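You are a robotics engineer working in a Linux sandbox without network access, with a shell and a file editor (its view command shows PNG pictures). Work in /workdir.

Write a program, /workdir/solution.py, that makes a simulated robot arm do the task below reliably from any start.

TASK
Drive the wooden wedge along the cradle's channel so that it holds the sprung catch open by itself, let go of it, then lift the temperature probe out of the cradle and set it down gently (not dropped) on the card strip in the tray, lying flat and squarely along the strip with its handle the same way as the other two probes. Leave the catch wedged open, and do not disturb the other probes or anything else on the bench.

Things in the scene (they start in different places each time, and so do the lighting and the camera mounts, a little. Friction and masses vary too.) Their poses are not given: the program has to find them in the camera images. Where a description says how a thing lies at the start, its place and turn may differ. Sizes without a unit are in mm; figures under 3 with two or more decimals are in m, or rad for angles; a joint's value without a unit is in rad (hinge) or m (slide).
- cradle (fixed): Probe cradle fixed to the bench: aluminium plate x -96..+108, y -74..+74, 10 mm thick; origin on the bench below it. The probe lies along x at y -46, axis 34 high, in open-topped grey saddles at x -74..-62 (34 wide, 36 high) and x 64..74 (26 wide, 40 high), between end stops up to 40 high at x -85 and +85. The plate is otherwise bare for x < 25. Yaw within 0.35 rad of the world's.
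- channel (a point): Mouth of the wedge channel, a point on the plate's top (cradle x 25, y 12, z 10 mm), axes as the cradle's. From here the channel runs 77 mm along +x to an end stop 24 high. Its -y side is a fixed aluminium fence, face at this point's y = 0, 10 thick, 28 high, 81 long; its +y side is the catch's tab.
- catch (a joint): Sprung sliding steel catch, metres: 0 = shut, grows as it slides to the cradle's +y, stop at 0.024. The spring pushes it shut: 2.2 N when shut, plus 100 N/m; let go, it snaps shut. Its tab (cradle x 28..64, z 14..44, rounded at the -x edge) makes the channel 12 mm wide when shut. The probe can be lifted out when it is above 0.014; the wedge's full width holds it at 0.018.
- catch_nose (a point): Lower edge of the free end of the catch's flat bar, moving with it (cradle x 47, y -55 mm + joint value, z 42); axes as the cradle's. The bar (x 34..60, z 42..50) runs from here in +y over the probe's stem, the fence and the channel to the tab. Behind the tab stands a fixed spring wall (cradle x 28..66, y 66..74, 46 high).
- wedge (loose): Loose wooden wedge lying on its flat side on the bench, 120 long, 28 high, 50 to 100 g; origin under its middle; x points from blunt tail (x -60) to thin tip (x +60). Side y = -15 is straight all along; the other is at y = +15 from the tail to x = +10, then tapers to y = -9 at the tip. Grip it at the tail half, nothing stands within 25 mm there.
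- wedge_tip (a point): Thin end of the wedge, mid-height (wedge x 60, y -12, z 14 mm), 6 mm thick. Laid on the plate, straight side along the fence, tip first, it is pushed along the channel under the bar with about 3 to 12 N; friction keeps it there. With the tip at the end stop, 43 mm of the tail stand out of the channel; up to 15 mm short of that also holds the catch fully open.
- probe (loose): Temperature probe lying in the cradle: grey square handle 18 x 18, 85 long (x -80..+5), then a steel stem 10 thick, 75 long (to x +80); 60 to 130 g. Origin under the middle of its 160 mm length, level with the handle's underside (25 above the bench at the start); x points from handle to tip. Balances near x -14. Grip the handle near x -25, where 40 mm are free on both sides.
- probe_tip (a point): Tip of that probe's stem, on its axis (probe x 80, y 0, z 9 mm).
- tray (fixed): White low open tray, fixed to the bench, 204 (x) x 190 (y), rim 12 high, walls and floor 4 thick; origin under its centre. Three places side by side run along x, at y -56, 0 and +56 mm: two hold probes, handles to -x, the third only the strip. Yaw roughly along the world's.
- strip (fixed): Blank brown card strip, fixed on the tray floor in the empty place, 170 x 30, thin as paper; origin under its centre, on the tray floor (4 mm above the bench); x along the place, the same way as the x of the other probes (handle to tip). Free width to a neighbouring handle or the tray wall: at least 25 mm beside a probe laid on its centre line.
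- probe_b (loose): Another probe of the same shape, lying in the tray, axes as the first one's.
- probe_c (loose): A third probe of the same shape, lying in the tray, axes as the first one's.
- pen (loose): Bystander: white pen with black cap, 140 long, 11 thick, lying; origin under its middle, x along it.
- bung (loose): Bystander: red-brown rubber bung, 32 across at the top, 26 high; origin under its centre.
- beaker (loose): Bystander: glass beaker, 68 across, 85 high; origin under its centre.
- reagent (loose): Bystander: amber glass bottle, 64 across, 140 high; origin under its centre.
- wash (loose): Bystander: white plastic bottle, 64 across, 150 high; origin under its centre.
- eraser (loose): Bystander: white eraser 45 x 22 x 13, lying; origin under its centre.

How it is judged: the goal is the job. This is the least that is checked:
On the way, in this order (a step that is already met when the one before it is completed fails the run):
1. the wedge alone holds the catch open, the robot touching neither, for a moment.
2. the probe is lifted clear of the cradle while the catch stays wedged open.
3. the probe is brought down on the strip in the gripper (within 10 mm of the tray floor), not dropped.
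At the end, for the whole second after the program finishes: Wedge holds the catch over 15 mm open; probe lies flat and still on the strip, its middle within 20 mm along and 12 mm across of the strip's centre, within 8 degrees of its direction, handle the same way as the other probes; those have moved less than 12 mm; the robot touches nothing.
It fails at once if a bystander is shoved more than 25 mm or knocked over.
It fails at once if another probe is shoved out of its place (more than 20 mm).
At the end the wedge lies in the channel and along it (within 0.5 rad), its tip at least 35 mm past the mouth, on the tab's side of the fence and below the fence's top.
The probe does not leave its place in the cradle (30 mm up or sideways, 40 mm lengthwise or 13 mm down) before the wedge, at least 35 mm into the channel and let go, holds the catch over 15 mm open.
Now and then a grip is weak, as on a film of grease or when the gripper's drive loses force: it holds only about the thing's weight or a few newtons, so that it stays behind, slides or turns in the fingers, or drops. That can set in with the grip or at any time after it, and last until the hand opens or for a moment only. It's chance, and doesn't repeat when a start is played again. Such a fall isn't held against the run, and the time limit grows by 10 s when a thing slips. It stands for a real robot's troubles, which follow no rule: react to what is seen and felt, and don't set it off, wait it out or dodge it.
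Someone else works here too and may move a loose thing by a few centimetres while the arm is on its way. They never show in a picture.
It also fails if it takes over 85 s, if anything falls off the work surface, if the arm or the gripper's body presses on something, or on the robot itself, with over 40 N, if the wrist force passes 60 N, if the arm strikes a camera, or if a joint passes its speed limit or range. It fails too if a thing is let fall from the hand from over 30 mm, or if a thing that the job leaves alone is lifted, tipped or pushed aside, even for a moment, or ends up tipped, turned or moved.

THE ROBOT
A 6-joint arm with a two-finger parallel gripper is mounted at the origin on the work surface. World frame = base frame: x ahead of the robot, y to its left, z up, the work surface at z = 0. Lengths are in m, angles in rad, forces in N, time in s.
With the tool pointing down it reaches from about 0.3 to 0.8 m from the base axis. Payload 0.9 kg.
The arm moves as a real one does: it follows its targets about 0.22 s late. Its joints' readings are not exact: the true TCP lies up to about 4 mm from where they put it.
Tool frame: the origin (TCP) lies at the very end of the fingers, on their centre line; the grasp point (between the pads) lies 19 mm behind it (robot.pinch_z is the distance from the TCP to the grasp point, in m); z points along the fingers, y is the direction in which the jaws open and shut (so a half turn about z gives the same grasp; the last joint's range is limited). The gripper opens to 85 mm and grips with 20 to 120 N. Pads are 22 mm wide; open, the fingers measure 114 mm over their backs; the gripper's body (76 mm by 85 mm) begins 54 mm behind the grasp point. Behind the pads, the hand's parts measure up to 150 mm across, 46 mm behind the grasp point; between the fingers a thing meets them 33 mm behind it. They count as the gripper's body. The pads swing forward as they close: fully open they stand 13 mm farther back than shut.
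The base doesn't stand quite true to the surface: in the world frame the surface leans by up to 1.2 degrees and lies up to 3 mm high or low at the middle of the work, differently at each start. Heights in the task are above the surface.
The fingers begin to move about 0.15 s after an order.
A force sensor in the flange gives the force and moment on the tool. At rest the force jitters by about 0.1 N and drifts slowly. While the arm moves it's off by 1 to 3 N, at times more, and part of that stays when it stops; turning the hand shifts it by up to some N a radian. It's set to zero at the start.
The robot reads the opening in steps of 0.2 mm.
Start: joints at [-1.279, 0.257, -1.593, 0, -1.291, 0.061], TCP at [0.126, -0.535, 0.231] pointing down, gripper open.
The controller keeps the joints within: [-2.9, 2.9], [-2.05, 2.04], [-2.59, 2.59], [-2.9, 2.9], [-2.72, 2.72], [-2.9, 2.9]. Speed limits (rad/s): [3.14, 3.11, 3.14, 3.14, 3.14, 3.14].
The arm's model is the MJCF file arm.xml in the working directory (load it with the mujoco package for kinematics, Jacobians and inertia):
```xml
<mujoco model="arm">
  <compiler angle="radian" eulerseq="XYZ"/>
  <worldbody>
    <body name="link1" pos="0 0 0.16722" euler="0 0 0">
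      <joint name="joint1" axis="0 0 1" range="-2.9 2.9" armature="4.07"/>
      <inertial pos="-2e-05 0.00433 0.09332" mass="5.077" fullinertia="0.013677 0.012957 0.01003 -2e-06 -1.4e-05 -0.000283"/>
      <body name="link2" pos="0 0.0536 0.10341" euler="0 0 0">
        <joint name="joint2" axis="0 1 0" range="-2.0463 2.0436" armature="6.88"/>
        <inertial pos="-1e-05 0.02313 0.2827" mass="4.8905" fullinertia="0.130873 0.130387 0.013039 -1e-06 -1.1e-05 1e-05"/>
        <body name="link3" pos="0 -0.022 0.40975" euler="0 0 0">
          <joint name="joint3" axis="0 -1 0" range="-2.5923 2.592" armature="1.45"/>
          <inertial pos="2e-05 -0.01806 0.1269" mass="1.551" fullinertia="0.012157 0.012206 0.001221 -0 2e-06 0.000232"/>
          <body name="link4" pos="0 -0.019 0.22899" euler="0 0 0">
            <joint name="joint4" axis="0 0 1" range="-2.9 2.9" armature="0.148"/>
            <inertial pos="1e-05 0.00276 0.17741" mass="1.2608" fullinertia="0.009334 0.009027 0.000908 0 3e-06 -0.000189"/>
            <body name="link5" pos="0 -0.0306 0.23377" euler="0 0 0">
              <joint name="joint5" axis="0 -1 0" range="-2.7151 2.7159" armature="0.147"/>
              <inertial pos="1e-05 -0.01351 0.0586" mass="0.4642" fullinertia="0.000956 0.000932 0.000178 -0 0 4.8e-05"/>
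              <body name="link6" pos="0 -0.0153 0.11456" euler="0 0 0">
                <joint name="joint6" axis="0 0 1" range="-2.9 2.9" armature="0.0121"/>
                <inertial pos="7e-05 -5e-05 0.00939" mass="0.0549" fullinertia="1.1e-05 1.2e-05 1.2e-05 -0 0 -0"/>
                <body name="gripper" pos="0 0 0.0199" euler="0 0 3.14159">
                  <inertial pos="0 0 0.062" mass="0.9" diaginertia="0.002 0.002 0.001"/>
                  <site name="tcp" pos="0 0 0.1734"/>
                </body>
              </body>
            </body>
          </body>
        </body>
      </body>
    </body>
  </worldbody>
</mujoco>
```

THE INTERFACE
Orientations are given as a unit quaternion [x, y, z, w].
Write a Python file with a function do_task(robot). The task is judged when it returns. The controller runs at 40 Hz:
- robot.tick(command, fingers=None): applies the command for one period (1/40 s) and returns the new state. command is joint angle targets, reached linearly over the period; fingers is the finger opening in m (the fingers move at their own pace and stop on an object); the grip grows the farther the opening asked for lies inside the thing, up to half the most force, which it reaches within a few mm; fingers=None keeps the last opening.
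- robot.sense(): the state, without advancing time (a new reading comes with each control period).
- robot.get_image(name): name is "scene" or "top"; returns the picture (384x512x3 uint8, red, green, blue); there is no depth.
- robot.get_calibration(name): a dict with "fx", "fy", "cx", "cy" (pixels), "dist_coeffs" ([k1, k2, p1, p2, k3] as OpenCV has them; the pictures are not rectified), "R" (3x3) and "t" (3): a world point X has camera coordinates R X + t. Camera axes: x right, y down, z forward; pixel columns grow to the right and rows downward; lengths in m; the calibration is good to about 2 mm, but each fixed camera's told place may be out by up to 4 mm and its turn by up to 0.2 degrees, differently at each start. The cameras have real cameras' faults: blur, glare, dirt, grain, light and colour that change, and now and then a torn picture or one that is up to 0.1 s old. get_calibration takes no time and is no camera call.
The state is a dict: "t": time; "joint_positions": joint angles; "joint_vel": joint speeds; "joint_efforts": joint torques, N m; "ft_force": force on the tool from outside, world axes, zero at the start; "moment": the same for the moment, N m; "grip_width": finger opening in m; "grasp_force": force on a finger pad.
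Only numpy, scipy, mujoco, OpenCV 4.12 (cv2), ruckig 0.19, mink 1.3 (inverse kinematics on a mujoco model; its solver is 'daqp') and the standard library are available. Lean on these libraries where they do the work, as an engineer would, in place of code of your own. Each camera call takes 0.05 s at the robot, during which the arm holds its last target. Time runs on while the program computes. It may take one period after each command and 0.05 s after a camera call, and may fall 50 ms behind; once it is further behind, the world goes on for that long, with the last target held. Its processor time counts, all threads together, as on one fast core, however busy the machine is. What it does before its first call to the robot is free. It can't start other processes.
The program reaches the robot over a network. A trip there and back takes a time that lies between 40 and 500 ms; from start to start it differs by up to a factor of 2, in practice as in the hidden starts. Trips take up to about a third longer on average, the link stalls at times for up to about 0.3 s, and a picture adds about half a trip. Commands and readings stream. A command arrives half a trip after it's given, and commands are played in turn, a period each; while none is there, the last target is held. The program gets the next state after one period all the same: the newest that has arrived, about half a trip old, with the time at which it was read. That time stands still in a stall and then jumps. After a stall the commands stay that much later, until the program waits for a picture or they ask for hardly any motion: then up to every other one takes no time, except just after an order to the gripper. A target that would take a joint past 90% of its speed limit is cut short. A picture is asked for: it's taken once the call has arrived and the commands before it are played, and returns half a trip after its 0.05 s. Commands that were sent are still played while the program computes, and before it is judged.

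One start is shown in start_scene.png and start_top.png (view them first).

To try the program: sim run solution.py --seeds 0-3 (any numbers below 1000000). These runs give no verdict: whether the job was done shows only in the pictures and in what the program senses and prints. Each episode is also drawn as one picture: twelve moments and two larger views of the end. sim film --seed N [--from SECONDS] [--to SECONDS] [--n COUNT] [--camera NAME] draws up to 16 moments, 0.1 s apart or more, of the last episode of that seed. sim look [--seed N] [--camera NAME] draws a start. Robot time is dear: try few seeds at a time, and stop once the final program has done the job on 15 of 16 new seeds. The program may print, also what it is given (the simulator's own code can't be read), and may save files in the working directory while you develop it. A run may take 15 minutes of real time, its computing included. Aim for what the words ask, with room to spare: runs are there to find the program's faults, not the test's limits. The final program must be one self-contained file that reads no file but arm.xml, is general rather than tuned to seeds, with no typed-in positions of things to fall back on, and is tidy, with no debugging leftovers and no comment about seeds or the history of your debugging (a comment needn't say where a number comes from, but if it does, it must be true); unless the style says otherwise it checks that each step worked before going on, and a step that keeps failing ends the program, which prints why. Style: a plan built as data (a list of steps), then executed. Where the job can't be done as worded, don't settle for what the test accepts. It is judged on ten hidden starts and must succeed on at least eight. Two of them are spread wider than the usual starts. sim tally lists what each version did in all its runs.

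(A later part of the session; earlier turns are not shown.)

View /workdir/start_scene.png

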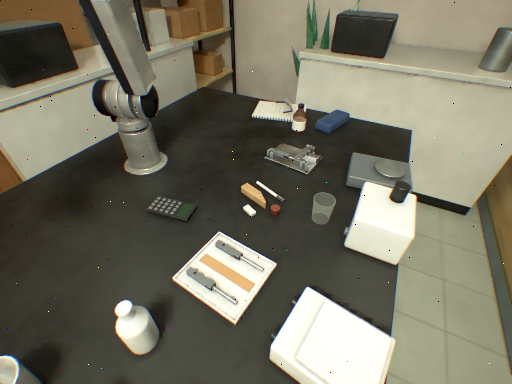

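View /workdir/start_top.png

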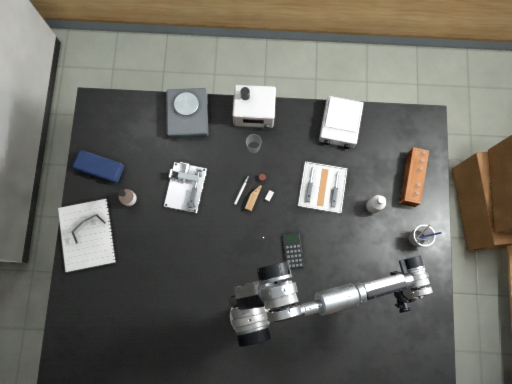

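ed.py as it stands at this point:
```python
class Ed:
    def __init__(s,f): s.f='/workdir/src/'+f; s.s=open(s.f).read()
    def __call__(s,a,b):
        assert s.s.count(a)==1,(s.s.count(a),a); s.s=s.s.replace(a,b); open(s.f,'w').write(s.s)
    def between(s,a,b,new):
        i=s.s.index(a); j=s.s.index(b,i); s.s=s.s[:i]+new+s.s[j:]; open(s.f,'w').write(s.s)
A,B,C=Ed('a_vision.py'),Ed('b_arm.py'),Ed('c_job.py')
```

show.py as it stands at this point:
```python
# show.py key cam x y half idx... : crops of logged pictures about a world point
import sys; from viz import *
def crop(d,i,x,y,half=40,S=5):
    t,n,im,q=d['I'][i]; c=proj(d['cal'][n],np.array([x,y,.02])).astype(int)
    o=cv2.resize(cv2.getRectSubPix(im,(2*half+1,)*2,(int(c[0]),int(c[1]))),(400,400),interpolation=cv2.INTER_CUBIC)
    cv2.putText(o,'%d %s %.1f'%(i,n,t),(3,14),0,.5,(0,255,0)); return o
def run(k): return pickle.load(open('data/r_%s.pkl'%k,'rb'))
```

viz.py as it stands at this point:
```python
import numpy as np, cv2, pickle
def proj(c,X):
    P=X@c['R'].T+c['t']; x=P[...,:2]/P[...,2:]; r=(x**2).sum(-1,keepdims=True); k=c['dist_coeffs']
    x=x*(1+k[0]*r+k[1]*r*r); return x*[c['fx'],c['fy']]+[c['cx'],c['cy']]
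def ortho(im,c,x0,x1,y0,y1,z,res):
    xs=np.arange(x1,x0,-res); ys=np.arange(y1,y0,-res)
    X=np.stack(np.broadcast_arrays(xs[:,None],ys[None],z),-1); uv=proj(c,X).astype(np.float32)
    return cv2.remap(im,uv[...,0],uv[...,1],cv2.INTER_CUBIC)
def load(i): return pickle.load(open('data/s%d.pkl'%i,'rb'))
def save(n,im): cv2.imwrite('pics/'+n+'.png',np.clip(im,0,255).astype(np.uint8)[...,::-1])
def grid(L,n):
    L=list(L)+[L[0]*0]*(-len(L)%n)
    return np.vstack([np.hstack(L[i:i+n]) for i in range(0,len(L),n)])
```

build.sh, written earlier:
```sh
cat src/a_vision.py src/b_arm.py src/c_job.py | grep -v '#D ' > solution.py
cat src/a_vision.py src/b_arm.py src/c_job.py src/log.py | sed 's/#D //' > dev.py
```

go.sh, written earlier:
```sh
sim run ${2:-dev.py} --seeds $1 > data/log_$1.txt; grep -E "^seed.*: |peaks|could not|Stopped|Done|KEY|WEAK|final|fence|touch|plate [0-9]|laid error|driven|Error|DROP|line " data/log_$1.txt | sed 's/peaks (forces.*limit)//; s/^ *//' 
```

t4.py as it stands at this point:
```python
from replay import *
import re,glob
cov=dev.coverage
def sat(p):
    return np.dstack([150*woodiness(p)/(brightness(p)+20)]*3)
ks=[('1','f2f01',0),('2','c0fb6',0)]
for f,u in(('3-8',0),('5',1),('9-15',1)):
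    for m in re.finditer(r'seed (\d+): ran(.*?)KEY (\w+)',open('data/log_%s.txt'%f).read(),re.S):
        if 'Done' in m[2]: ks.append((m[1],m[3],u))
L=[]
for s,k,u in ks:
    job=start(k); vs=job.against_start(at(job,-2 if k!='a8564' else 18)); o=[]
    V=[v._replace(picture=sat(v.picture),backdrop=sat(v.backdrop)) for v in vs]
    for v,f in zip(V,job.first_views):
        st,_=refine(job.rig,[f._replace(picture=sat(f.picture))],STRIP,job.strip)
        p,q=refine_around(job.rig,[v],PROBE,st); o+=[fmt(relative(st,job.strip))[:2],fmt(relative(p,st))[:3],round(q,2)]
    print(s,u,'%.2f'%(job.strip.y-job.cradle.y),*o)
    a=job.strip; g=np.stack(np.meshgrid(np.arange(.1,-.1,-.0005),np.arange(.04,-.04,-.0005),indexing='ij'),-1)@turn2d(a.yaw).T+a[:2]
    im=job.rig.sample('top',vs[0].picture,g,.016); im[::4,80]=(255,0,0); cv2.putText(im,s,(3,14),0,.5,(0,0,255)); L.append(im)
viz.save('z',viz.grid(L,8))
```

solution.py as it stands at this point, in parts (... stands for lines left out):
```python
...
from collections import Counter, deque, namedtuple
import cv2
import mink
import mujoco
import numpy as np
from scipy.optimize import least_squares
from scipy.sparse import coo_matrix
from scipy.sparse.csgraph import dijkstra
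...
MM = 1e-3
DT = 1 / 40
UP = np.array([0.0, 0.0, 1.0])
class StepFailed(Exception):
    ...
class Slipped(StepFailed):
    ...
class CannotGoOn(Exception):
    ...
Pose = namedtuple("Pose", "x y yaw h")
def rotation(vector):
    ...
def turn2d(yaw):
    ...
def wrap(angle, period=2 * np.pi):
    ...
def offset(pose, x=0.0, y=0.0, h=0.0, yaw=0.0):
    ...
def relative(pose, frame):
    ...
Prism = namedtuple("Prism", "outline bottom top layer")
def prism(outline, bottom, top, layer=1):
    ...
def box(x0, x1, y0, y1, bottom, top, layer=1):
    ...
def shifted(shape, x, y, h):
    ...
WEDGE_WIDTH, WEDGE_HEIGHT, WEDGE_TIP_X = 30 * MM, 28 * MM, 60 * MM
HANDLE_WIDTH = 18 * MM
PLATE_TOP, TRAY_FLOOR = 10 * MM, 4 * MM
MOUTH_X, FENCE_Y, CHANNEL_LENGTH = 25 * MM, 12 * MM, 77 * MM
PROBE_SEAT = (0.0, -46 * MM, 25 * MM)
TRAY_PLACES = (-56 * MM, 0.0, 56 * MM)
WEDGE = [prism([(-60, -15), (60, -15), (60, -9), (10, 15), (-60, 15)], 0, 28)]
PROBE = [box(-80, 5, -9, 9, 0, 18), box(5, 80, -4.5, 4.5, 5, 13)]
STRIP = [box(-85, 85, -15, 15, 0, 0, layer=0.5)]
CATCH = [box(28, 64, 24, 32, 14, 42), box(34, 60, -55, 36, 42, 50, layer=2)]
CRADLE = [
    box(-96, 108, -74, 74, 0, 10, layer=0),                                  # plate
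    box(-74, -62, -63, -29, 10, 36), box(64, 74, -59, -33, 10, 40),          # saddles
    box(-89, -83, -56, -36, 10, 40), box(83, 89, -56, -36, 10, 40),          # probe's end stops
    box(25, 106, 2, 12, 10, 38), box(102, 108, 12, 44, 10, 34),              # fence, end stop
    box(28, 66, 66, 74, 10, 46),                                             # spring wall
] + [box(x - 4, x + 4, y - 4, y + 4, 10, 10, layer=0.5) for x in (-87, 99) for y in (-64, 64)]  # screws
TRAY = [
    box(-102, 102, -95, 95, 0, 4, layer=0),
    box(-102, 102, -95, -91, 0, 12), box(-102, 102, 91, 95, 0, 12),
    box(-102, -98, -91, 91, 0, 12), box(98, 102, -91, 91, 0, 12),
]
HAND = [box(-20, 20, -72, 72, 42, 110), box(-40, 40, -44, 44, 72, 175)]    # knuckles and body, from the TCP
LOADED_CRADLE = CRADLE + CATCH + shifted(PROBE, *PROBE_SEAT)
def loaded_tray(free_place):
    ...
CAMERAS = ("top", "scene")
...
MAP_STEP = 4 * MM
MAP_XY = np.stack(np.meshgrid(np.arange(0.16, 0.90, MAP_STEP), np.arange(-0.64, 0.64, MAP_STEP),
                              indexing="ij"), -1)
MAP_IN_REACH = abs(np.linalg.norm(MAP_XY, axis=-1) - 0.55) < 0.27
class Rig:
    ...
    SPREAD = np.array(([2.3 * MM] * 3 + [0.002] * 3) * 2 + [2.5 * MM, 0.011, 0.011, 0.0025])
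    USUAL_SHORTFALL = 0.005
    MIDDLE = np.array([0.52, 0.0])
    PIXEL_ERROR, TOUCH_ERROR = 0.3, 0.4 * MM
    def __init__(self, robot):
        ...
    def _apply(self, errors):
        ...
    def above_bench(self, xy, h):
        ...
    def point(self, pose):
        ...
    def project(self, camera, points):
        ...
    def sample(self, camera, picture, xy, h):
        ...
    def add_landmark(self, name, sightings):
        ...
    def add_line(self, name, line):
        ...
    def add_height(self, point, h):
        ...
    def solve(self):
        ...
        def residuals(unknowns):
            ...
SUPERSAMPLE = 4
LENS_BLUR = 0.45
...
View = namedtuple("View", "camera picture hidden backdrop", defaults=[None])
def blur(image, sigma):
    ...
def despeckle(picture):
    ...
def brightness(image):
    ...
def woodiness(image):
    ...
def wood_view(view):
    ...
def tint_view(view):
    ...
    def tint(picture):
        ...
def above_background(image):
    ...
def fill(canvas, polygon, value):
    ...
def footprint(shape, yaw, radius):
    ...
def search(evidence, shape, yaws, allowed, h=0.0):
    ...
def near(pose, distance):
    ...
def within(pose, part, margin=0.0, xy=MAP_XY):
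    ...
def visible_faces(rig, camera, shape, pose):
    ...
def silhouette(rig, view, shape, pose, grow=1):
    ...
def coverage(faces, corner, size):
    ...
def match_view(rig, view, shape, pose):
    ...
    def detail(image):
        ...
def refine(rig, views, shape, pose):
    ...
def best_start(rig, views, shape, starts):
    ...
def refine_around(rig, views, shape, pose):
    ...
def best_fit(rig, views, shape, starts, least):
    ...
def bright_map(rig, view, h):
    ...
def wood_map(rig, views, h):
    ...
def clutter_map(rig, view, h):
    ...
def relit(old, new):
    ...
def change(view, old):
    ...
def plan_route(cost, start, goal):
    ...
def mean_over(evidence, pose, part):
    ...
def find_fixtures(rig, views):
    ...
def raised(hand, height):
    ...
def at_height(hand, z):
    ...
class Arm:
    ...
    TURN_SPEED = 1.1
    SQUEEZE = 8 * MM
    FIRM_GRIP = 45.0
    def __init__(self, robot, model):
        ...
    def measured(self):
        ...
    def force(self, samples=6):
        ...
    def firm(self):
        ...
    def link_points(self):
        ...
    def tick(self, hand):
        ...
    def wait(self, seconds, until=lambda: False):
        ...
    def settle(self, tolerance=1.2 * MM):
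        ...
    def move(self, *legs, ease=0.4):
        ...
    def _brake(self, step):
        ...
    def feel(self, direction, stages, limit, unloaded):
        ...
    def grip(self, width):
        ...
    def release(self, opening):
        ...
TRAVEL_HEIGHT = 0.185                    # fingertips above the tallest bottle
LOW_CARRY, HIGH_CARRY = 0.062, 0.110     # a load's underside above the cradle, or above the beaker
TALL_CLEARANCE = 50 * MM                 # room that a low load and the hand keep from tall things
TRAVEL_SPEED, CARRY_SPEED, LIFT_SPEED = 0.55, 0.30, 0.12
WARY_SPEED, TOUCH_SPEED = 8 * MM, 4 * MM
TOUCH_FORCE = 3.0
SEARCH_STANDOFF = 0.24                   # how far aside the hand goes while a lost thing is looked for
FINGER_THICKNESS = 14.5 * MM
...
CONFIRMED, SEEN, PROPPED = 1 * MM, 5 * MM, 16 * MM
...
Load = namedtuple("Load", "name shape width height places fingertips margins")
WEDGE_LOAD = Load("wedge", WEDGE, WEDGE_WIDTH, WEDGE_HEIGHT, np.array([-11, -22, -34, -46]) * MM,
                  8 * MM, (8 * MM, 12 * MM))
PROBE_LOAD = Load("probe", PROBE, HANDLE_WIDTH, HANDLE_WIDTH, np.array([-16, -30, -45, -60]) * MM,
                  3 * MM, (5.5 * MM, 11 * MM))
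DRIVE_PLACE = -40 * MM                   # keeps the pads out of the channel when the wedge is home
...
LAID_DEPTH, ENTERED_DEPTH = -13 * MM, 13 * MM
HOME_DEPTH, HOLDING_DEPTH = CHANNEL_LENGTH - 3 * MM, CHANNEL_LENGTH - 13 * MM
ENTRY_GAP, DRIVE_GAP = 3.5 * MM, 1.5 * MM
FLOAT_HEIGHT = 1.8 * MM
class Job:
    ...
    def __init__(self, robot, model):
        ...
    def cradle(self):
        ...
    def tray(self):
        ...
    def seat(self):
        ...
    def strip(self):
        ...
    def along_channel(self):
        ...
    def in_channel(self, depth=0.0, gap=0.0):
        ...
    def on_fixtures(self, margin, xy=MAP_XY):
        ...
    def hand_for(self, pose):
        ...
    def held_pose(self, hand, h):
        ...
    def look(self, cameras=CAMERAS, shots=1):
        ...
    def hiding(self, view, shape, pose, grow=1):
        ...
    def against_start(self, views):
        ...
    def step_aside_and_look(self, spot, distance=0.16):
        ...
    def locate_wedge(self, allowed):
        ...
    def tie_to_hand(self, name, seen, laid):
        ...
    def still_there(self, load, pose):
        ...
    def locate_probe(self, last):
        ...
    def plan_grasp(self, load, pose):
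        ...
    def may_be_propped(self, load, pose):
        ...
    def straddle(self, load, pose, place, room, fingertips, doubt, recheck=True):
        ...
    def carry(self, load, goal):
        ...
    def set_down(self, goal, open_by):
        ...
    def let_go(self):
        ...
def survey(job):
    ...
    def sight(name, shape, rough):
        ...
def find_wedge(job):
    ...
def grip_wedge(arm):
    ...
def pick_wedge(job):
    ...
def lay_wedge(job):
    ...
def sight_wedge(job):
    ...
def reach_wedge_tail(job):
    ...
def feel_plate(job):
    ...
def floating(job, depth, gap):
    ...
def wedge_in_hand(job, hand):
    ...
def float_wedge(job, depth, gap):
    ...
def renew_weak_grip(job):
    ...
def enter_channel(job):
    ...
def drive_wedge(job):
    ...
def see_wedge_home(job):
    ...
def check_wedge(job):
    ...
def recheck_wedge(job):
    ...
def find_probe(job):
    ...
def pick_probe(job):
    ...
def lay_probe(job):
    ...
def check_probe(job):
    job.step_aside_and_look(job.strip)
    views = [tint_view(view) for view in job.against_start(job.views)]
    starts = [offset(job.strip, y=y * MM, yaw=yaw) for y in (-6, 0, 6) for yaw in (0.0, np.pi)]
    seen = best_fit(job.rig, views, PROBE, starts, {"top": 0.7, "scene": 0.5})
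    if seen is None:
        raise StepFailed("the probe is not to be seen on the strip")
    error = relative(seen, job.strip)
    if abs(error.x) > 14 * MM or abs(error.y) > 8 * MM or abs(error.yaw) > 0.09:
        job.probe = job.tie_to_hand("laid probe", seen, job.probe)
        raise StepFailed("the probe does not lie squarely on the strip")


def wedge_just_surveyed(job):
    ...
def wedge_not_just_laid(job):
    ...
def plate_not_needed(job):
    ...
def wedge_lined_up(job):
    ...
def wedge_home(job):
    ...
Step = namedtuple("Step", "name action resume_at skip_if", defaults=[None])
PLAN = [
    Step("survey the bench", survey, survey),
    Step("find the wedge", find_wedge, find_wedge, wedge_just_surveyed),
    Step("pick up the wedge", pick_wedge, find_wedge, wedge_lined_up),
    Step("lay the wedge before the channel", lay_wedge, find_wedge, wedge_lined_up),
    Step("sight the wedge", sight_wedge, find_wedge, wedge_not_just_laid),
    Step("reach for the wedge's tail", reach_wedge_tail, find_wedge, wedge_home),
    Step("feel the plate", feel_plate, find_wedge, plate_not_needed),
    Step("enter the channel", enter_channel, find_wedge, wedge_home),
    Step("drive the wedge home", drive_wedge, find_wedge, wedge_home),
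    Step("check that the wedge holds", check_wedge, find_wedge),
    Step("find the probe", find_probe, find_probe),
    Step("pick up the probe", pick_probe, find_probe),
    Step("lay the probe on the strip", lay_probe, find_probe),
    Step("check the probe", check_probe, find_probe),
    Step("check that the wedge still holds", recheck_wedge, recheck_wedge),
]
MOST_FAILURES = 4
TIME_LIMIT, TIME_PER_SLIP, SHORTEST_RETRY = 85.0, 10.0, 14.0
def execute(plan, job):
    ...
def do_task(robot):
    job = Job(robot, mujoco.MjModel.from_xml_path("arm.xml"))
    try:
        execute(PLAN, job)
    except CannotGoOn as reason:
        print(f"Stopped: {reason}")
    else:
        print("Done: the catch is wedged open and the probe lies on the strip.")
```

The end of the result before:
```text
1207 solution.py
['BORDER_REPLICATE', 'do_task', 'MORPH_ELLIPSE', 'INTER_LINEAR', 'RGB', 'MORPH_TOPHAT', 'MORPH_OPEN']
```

```bash
cd /workdir; python - <<'E'
from ed import *
C('''squarely on the strip")
''','''squarely on the strip")
    job.probe = seen
''')
C('''        print("Done: the catch is wedged open and the probe lies on the strip.")''','''        wedge, probe = relative(job.wedge, job.in_channel()), relative(job.probe, job.strip)
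        print(f"Done: the wedge is {wedge.x / MM:.0f} mm in the channel; the probe lies {probe.x / MM:.1f} mm along, "
              f"{probe.y / MM:.1f} mm across and {np.degrees(probe.yaw):.1f} degrees off the strip's centre.")''')
from show import *
import glob,os
L=[]
for f in sorted(glob.glob('data/r_*.pkl'),key=os.path.getmtime):
    d=pickle.load(open(f,'rb'))
    if len(d['L'])<500: continue
    S=[i for i in d['I'] if i[1]=='scene']
    a,b=[ortho(i[2],d['cal']['scene'],.25,.82,-.6,.6,.01,.003).astype(float).mean(-1) for i in(S[0],S[-1])]
    im=np.dstack([a,b,b]); cv2.putText(im,f[7:12],(3,14),0,.5,(0,255,0)); L.append(im)
save('z',grid(L,5))
E
sh build.sh
```

View /workdir/pics/z.png

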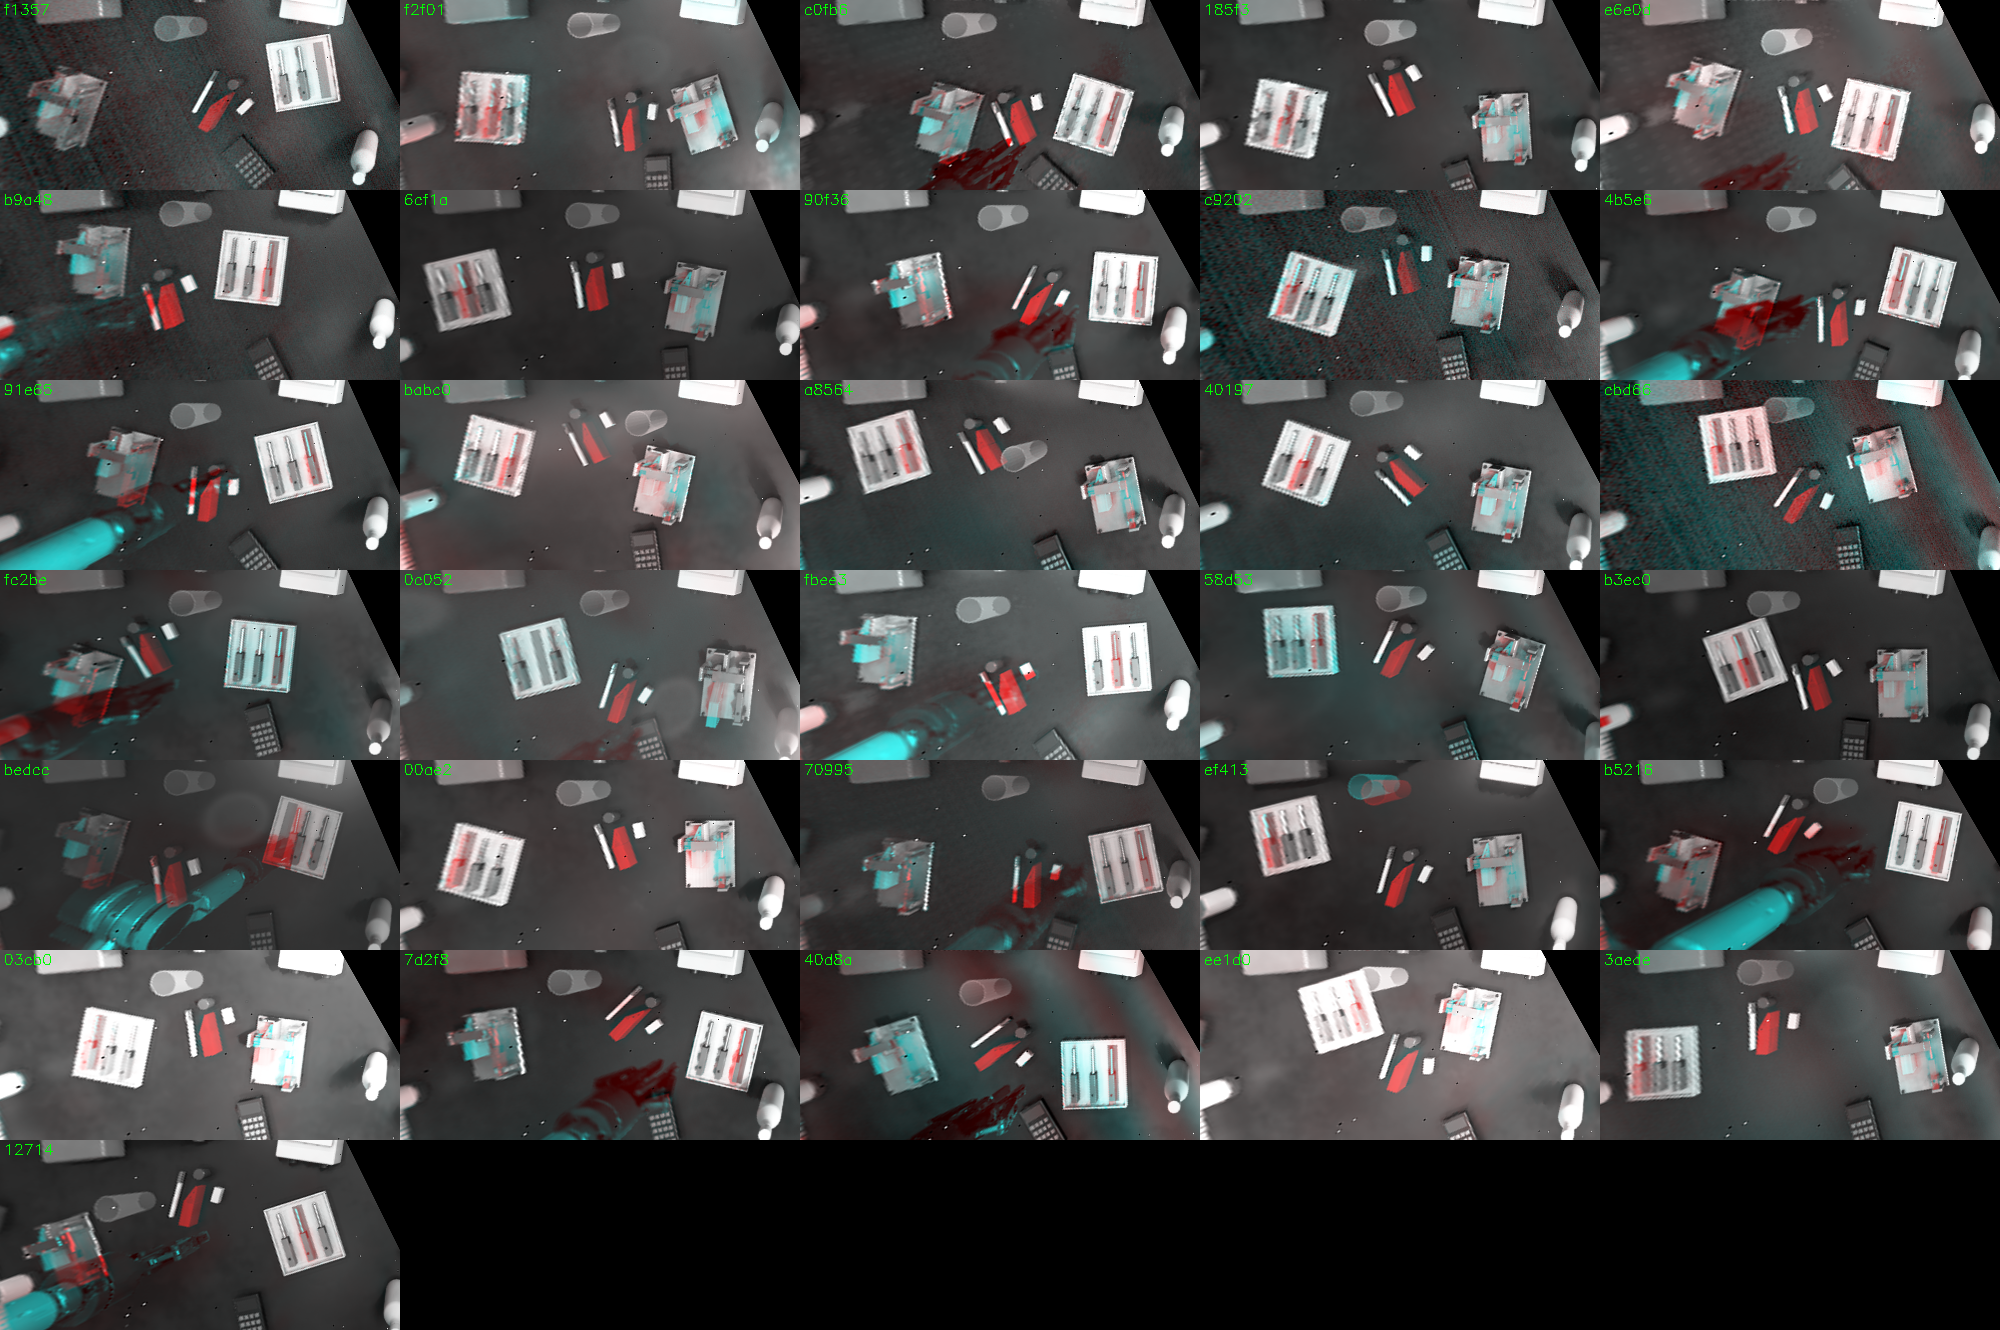

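```bash
cd /workdir; sh go.sh 2000-2007 solution.py; sim tally | tail -2
```

```text
seed 2000: ran (55.06 s, 1.45 s of it while the program computed)
: {'wrist_N': 23.71, 'joint_speed': 0.46}
Done: the wedge is 74 mm in the channel; the probe lies -0.2 mm along, 0.8 mm across and -0.8 degrees off the strip's centre.
seed 2001: ran (55.93 s, 1.48 s of it while the program computed)
: {'wrist_N': 23.06, 'joint_speed': 0.37}
Done: the wedge is 73 mm in the channel; the probe lies 2.4 mm along, 2.4 mm across and -0.7 degrees off the strip's centre.
seed 2002: ran (55.21 s, 1.39 s of it while the program computed)
: {'wrist_N': 17.71, 'joint_speed': 0.4}
Done: the wedge is 74 mm in the channel; the probe lies 0.1 mm along, 0.3 mm across and -0.4 degrees off the strip's centre.
seed 2003: ran (63.17 s, 1.77 s of it while the program computed)
: {'wrist_N': 17.3, 'joint_speed': 0.3}
42.3 s: could not lay the probe on the strip: it slipped out of the fingers
Done: the wedge is 76 mm in the channel; the probe lies 0.9 mm along, -0.3 mm across and -0.5 degrees off the strip's centre.
seed 2004: ran (54.16 s, 1.25 s of it while the program computed)
: {'wrist_N': 18.25, 'joint_speed': 0.39}
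Done: the wedge is 71 mm in the channel; the probe lies 1.9 mm along, 0.8 mm across and -0.6 degrees off the strip's centre.
seed 2005: ran (63.03 s, 1.63 s of it while the program computed)
: {'wrist_N': 23.15, 'joint_speed': 0.46}
42.8 s: could not lay the probe on the strip: it slipped out of the fingers
Done: the wedge is 76 mm in the channel; the probe lies 0.3 mm along, 0.2 mm across and 0.1 degrees off the strip's centre.
seed 2006: ran (55.25 s, 1.49 s of it while the program computed)
: {'wrist_N': 15.1, 'joint_speed': 0.35}
Done: the wedge is 72 mm in the channel; the probe lies 2.2 mm along, 1.4 mm across and 0.2 degrees off the strip's centre.
seed 2007: ran (55.63 s, 1.61 s of it while the program computed)
: {'wrist_N': 19.49, 'joint_speed': 0.42}
Done: the wedge is 67 mm in the channel; the probe lies 1.0 mm along, -1.7 mm across and -0.5 degrees off the strip's centre.
version 10, dev.py: 4 runs, on seeds 116,118,124,126; peak wrist force 24 N, highest fall 0 mm, largest shift of a thing to be left alone 0 mm
version 11, solution.py as it stands: 8 runs, on seeds 2000-2007; peak wrist force 24 N, highest fall 0 mm, largest shift of a thing to be left alone 0 mm
```

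```bash
cd /workdir; sh go.sh 2008-2015 solution.py; sim tally | tail -1; python - <<'E'
from viz import *
import re
L=[]
for f in('2000-2007','2008-2015'):
  for s,p in re.findall(r'seed (\d+) drawn, picture: (\S+)',open('data/log_%s.txt'%f).read()):
    im=cv2.imread(p)[...,::-1]; c=cv2.resize(im[835:975,175:445],None,fx=2,fy=2,interpolation=cv2.INTER_CUBIC); cv2.putText(c,s,(3,16),0,.6,(0,255,0)); L.append(c)
print(len(L)); save('z',grid(L,3))
E
```

View /workdir/pics/z.png

```text
seed 2008: ran (53.08 s, 1.53 s of it while the program computed)
: {'wrist_N': 22.34, 'joint_speed': 0.28}
Done: the wedge is 76 mm in the channel; the probe lies 0.7 mm along, -2.1 mm across and -0.2 degrees off the strip's centre.
seed 2009: ran (53.57 s, 1.62 s of it while the program computed)
: {'wrist_N': 24.46, 'joint_speed': 0.34}
Done: the wedge is 75 mm in the channel; the probe lies -1.4 mm along, -0.4 mm across and 0.3 degrees off the strip's centre.
seed 2010: ran (86.12 s, 3.49 s of it while the program computed)
: {'wrist_N': 30.45, 'joint_speed': 0.38}
51.8 s: could not check the probe: the probe does not lie squarely on the strip
62.0 s: could not lay the probe on the strip: it slipped out of the fingers
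66.0 s: could not pick up the probe: the probe has been moved
71.5 s: could not pick up the probe: a finger came down on something
79.6 s: could not pick up the probe: the fingers closed to 10 mm
84.7 s: could not pick up the probe: a finger came down on something
Stopped: 'pick up the probe' failed 4 times: a finger came down on something
seed 2011: ran (57.73 s, 1.59 s of it while the program computed)
: {'wrist_N': 22.59, 'joint_speed': 0.42}
Done: the wedge is 74 mm in the channel; the probe lies 4.3 mm along, 0.3 mm across and -0.9 degrees off the strip's centre.
seed 2012: ran (67.71 s, 1.96 s of it while the program computed)
: {'wrist_N': 22.49, 'joint_speed': 0.4}
45.8 s: could not lay the probe on the strip: it slipped out of the fingers
Done: the wedge is 71 mm in the channel; the probe lies -0.8 mm along, 1.7 mm across and -1.4 degrees off the strip's centre.
seed 2013: ran (54.13 s, 1.37 s of it while the program computed)
: {'wrist_N': 18.88, 'joint_speed': 0.41}
Done: the wedge is 77 mm in the channel; the probe lies 0.6 mm along, -1.2 mm across and -0.0 degrees off the strip's centre.
seed 2014: ran (52.47 s, 1.46 s of it while the program computed)
: {'wrist_N': 23.44, 'joint_speed': 0.4}
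Done: the wedge is 72 mm in the channel; the probe lies 2.1 mm along, -0.2 mm across and 0.4 degrees off the strip's centre.
seed 2015: ran (56.96 s, 1.51 s of it while the program computed)
: {'wrist_N': 20.95, 'joint_speed': 0.3}
Done: the wedge is 76 mm in the channel; the probe lies 3.0 mm along, -1.5 mm across and -0.5 degrees off the strip's centre.
version 11, solution.py as it stands: 16 runs, on seeds 2000-2015; peak wrist force 30 N, highest fall 0 mm, largest shift of a thing to be left alone 0 mm
16
```

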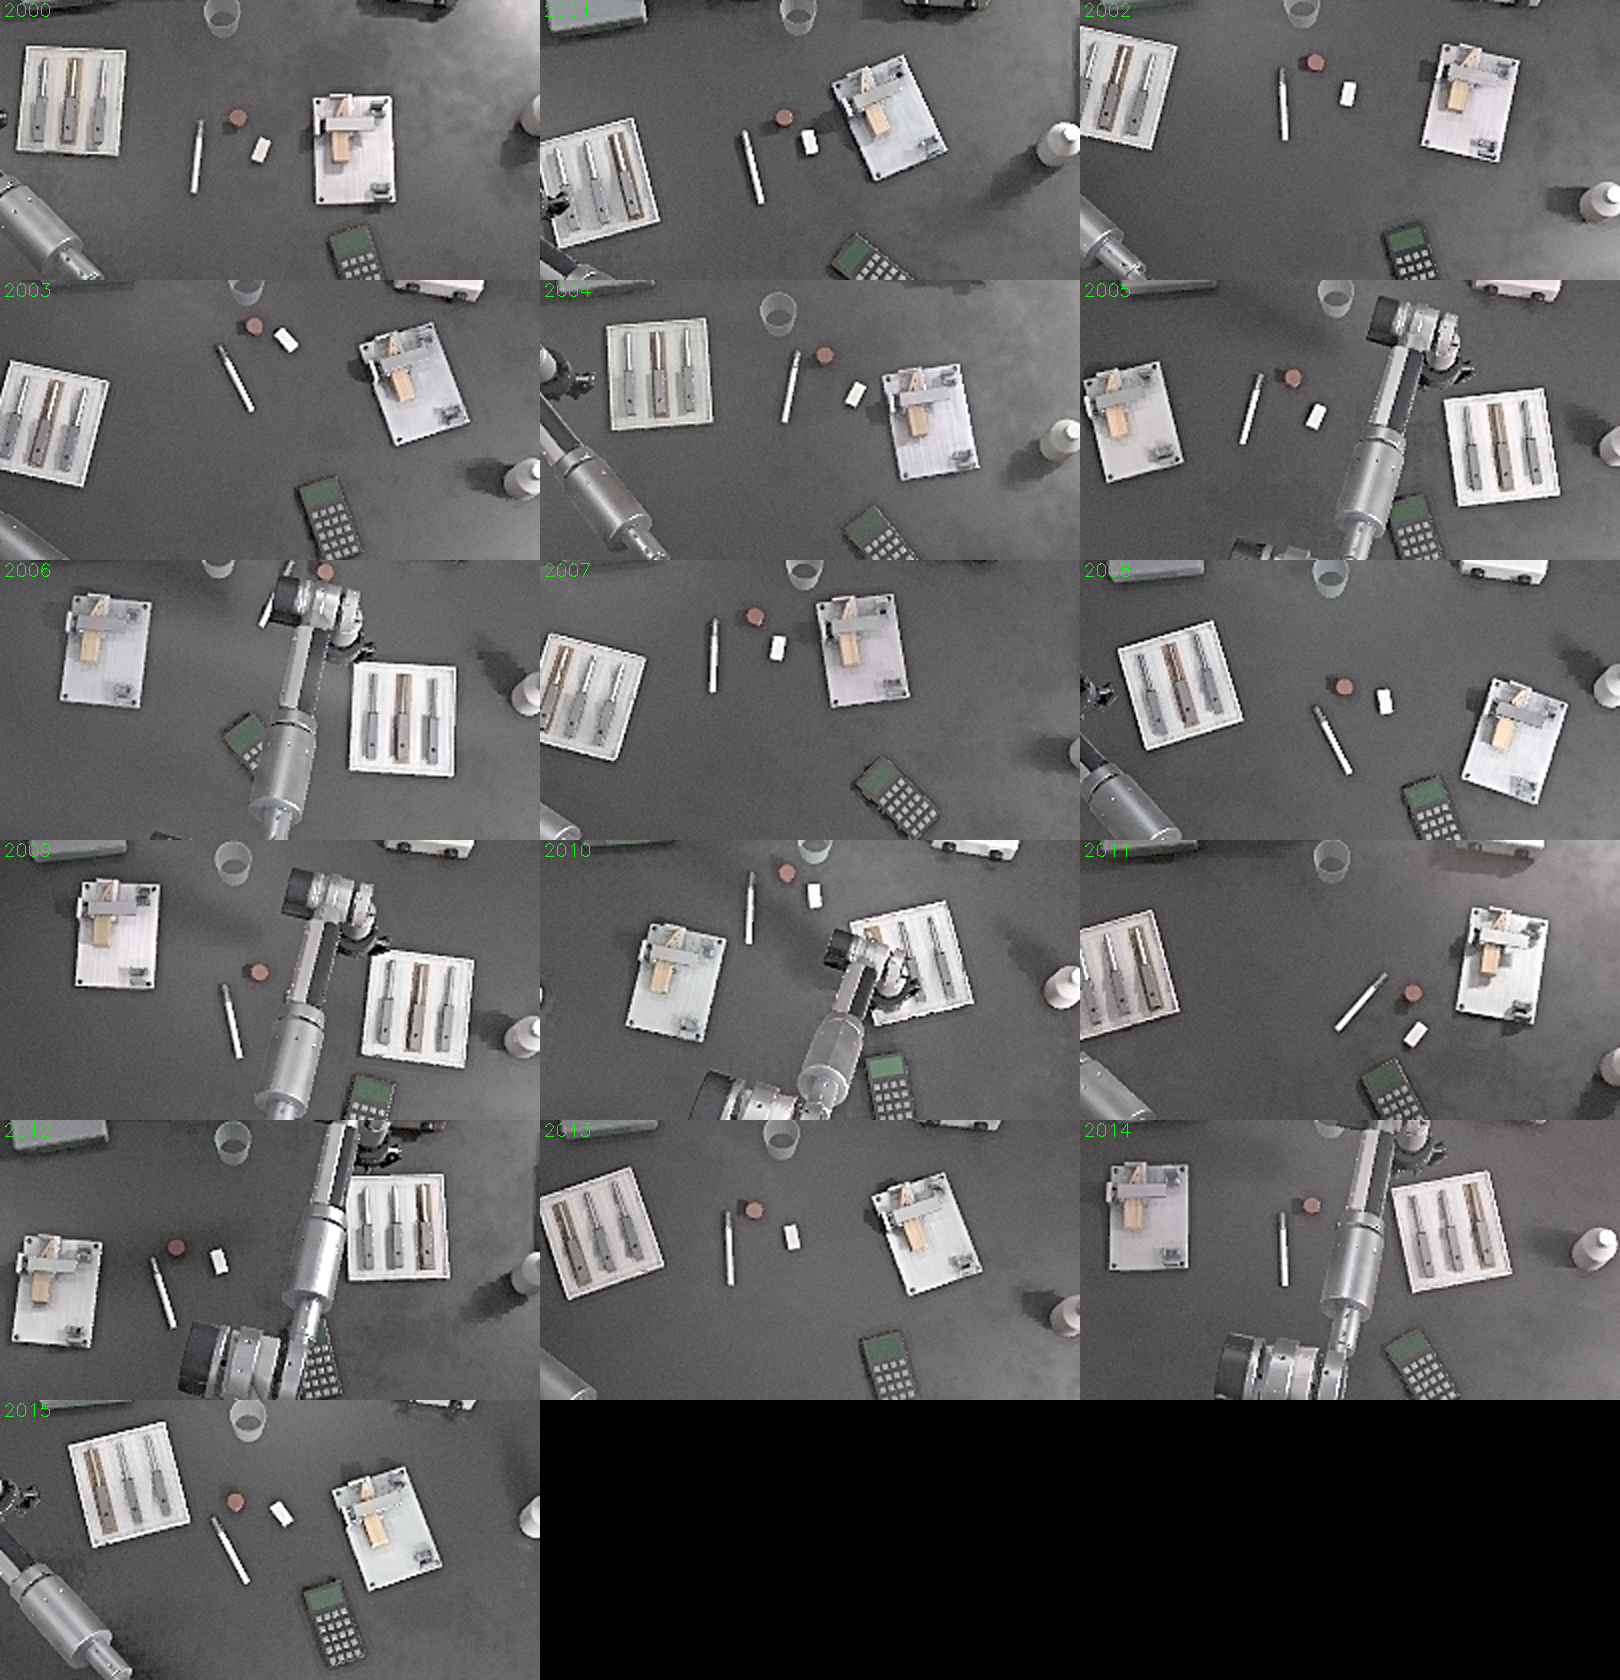

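```bash
cd /workdir; python - <<'E'
import subprocess,re
from viz import *
L=[]
for t in(44,46,48,50,52.5,57,60,61.5,63.5,67.5,73,81.5):
    p=re.search(r'picture: (\S+)',subprocess.run(f'sim film --seed 2010 --from {t} --to {t+.1} --n 1 --camera scene'.split(),capture_output=True,text=True).stdout)[1]
    im=cv2.imread(p)[...,::-1]; cols=np.where(im.std((0,2))>3)[0]; im=im[:,:cols.max()+1]; h,w=im.shape[:2]
    c=cv2.resize(im[int(h*.40):int(h*.76),int(w*.31):int(w*.58)],(440,440),interpolation=cv2.INTER_CUBIC); cv2.putText(c,str(t),(3,16),0,.6,(0,255,0)); L.append(c)
print(im.shape); save('z',grid(L,4))
E
```

View /workdir/pics/z.png

```text
(450, 600, 3)
```

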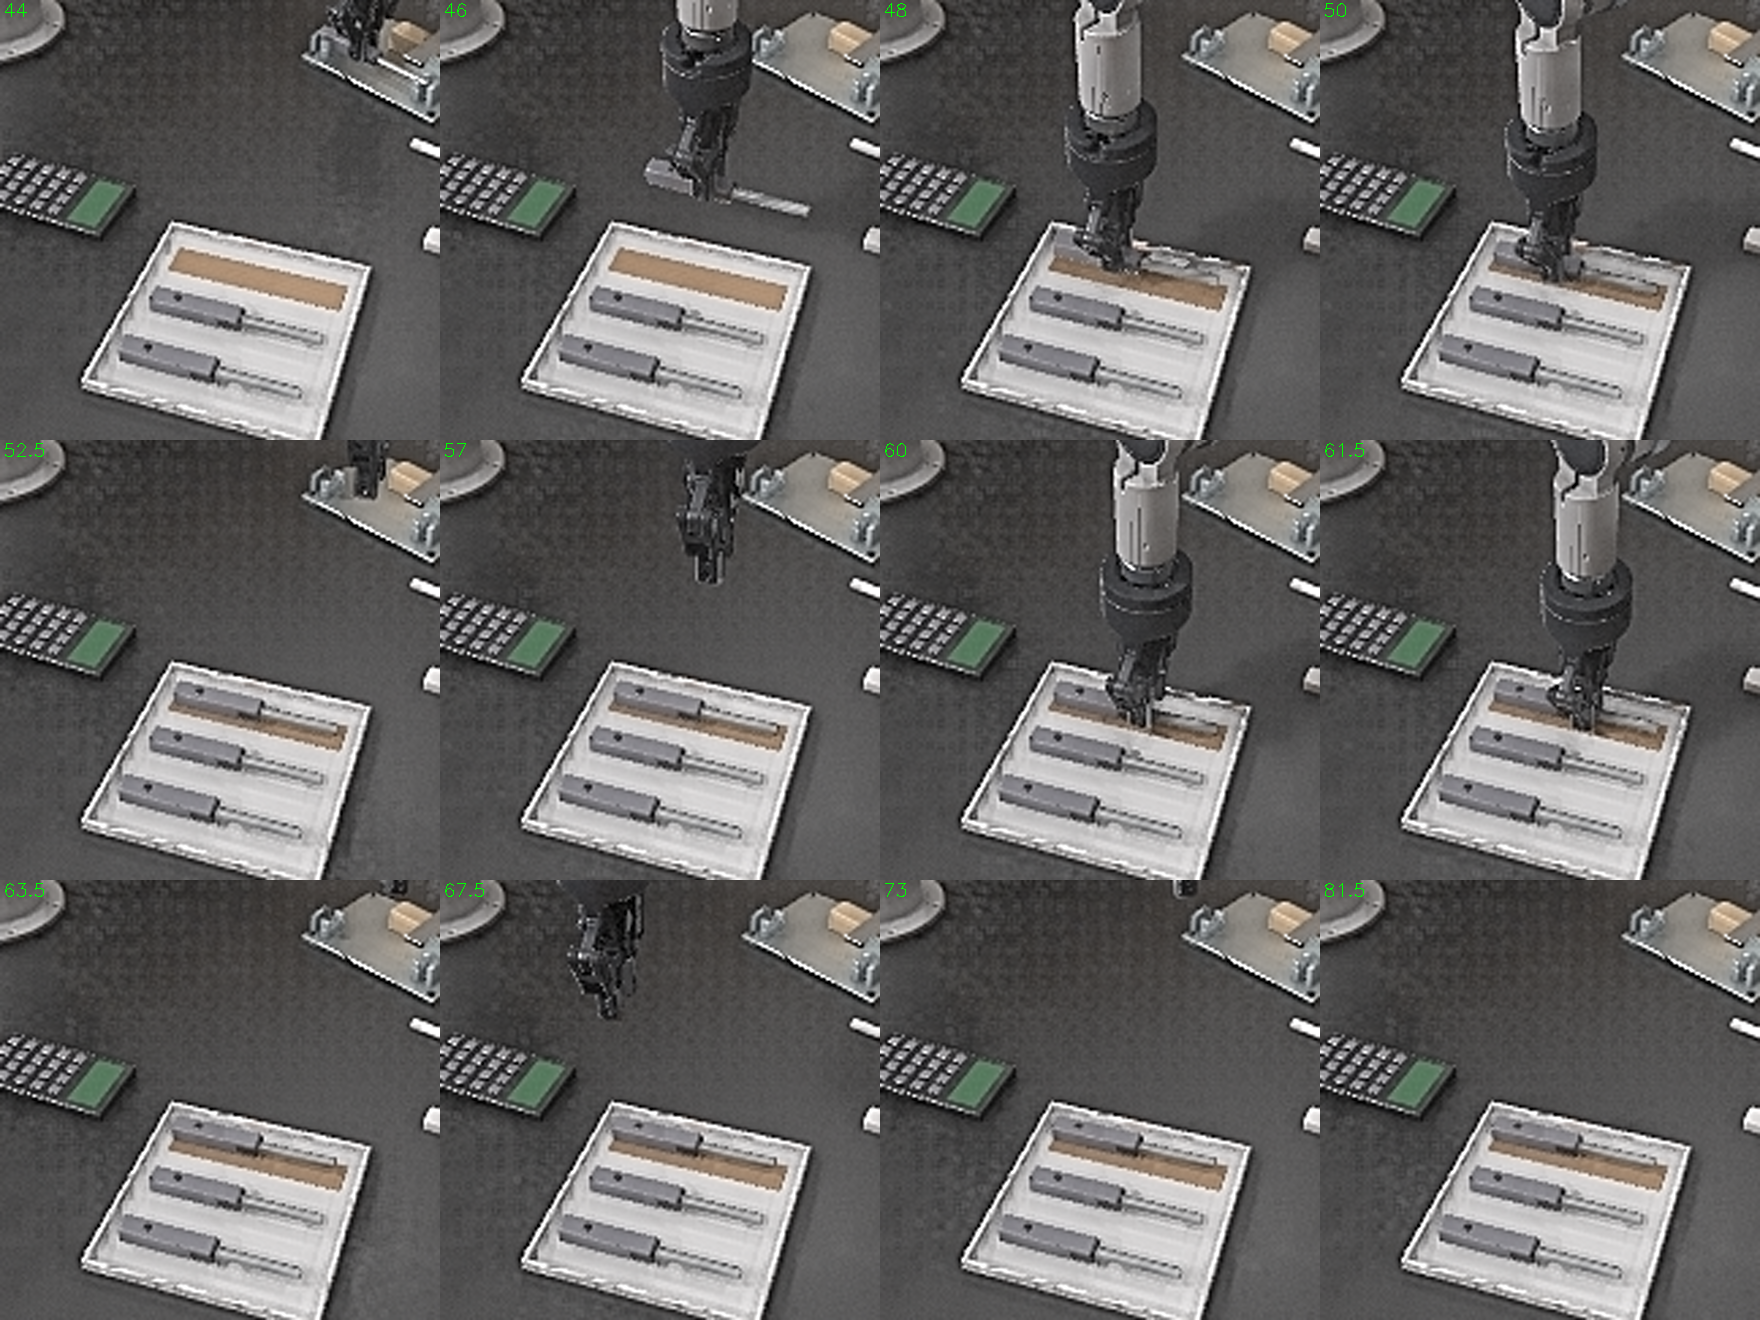

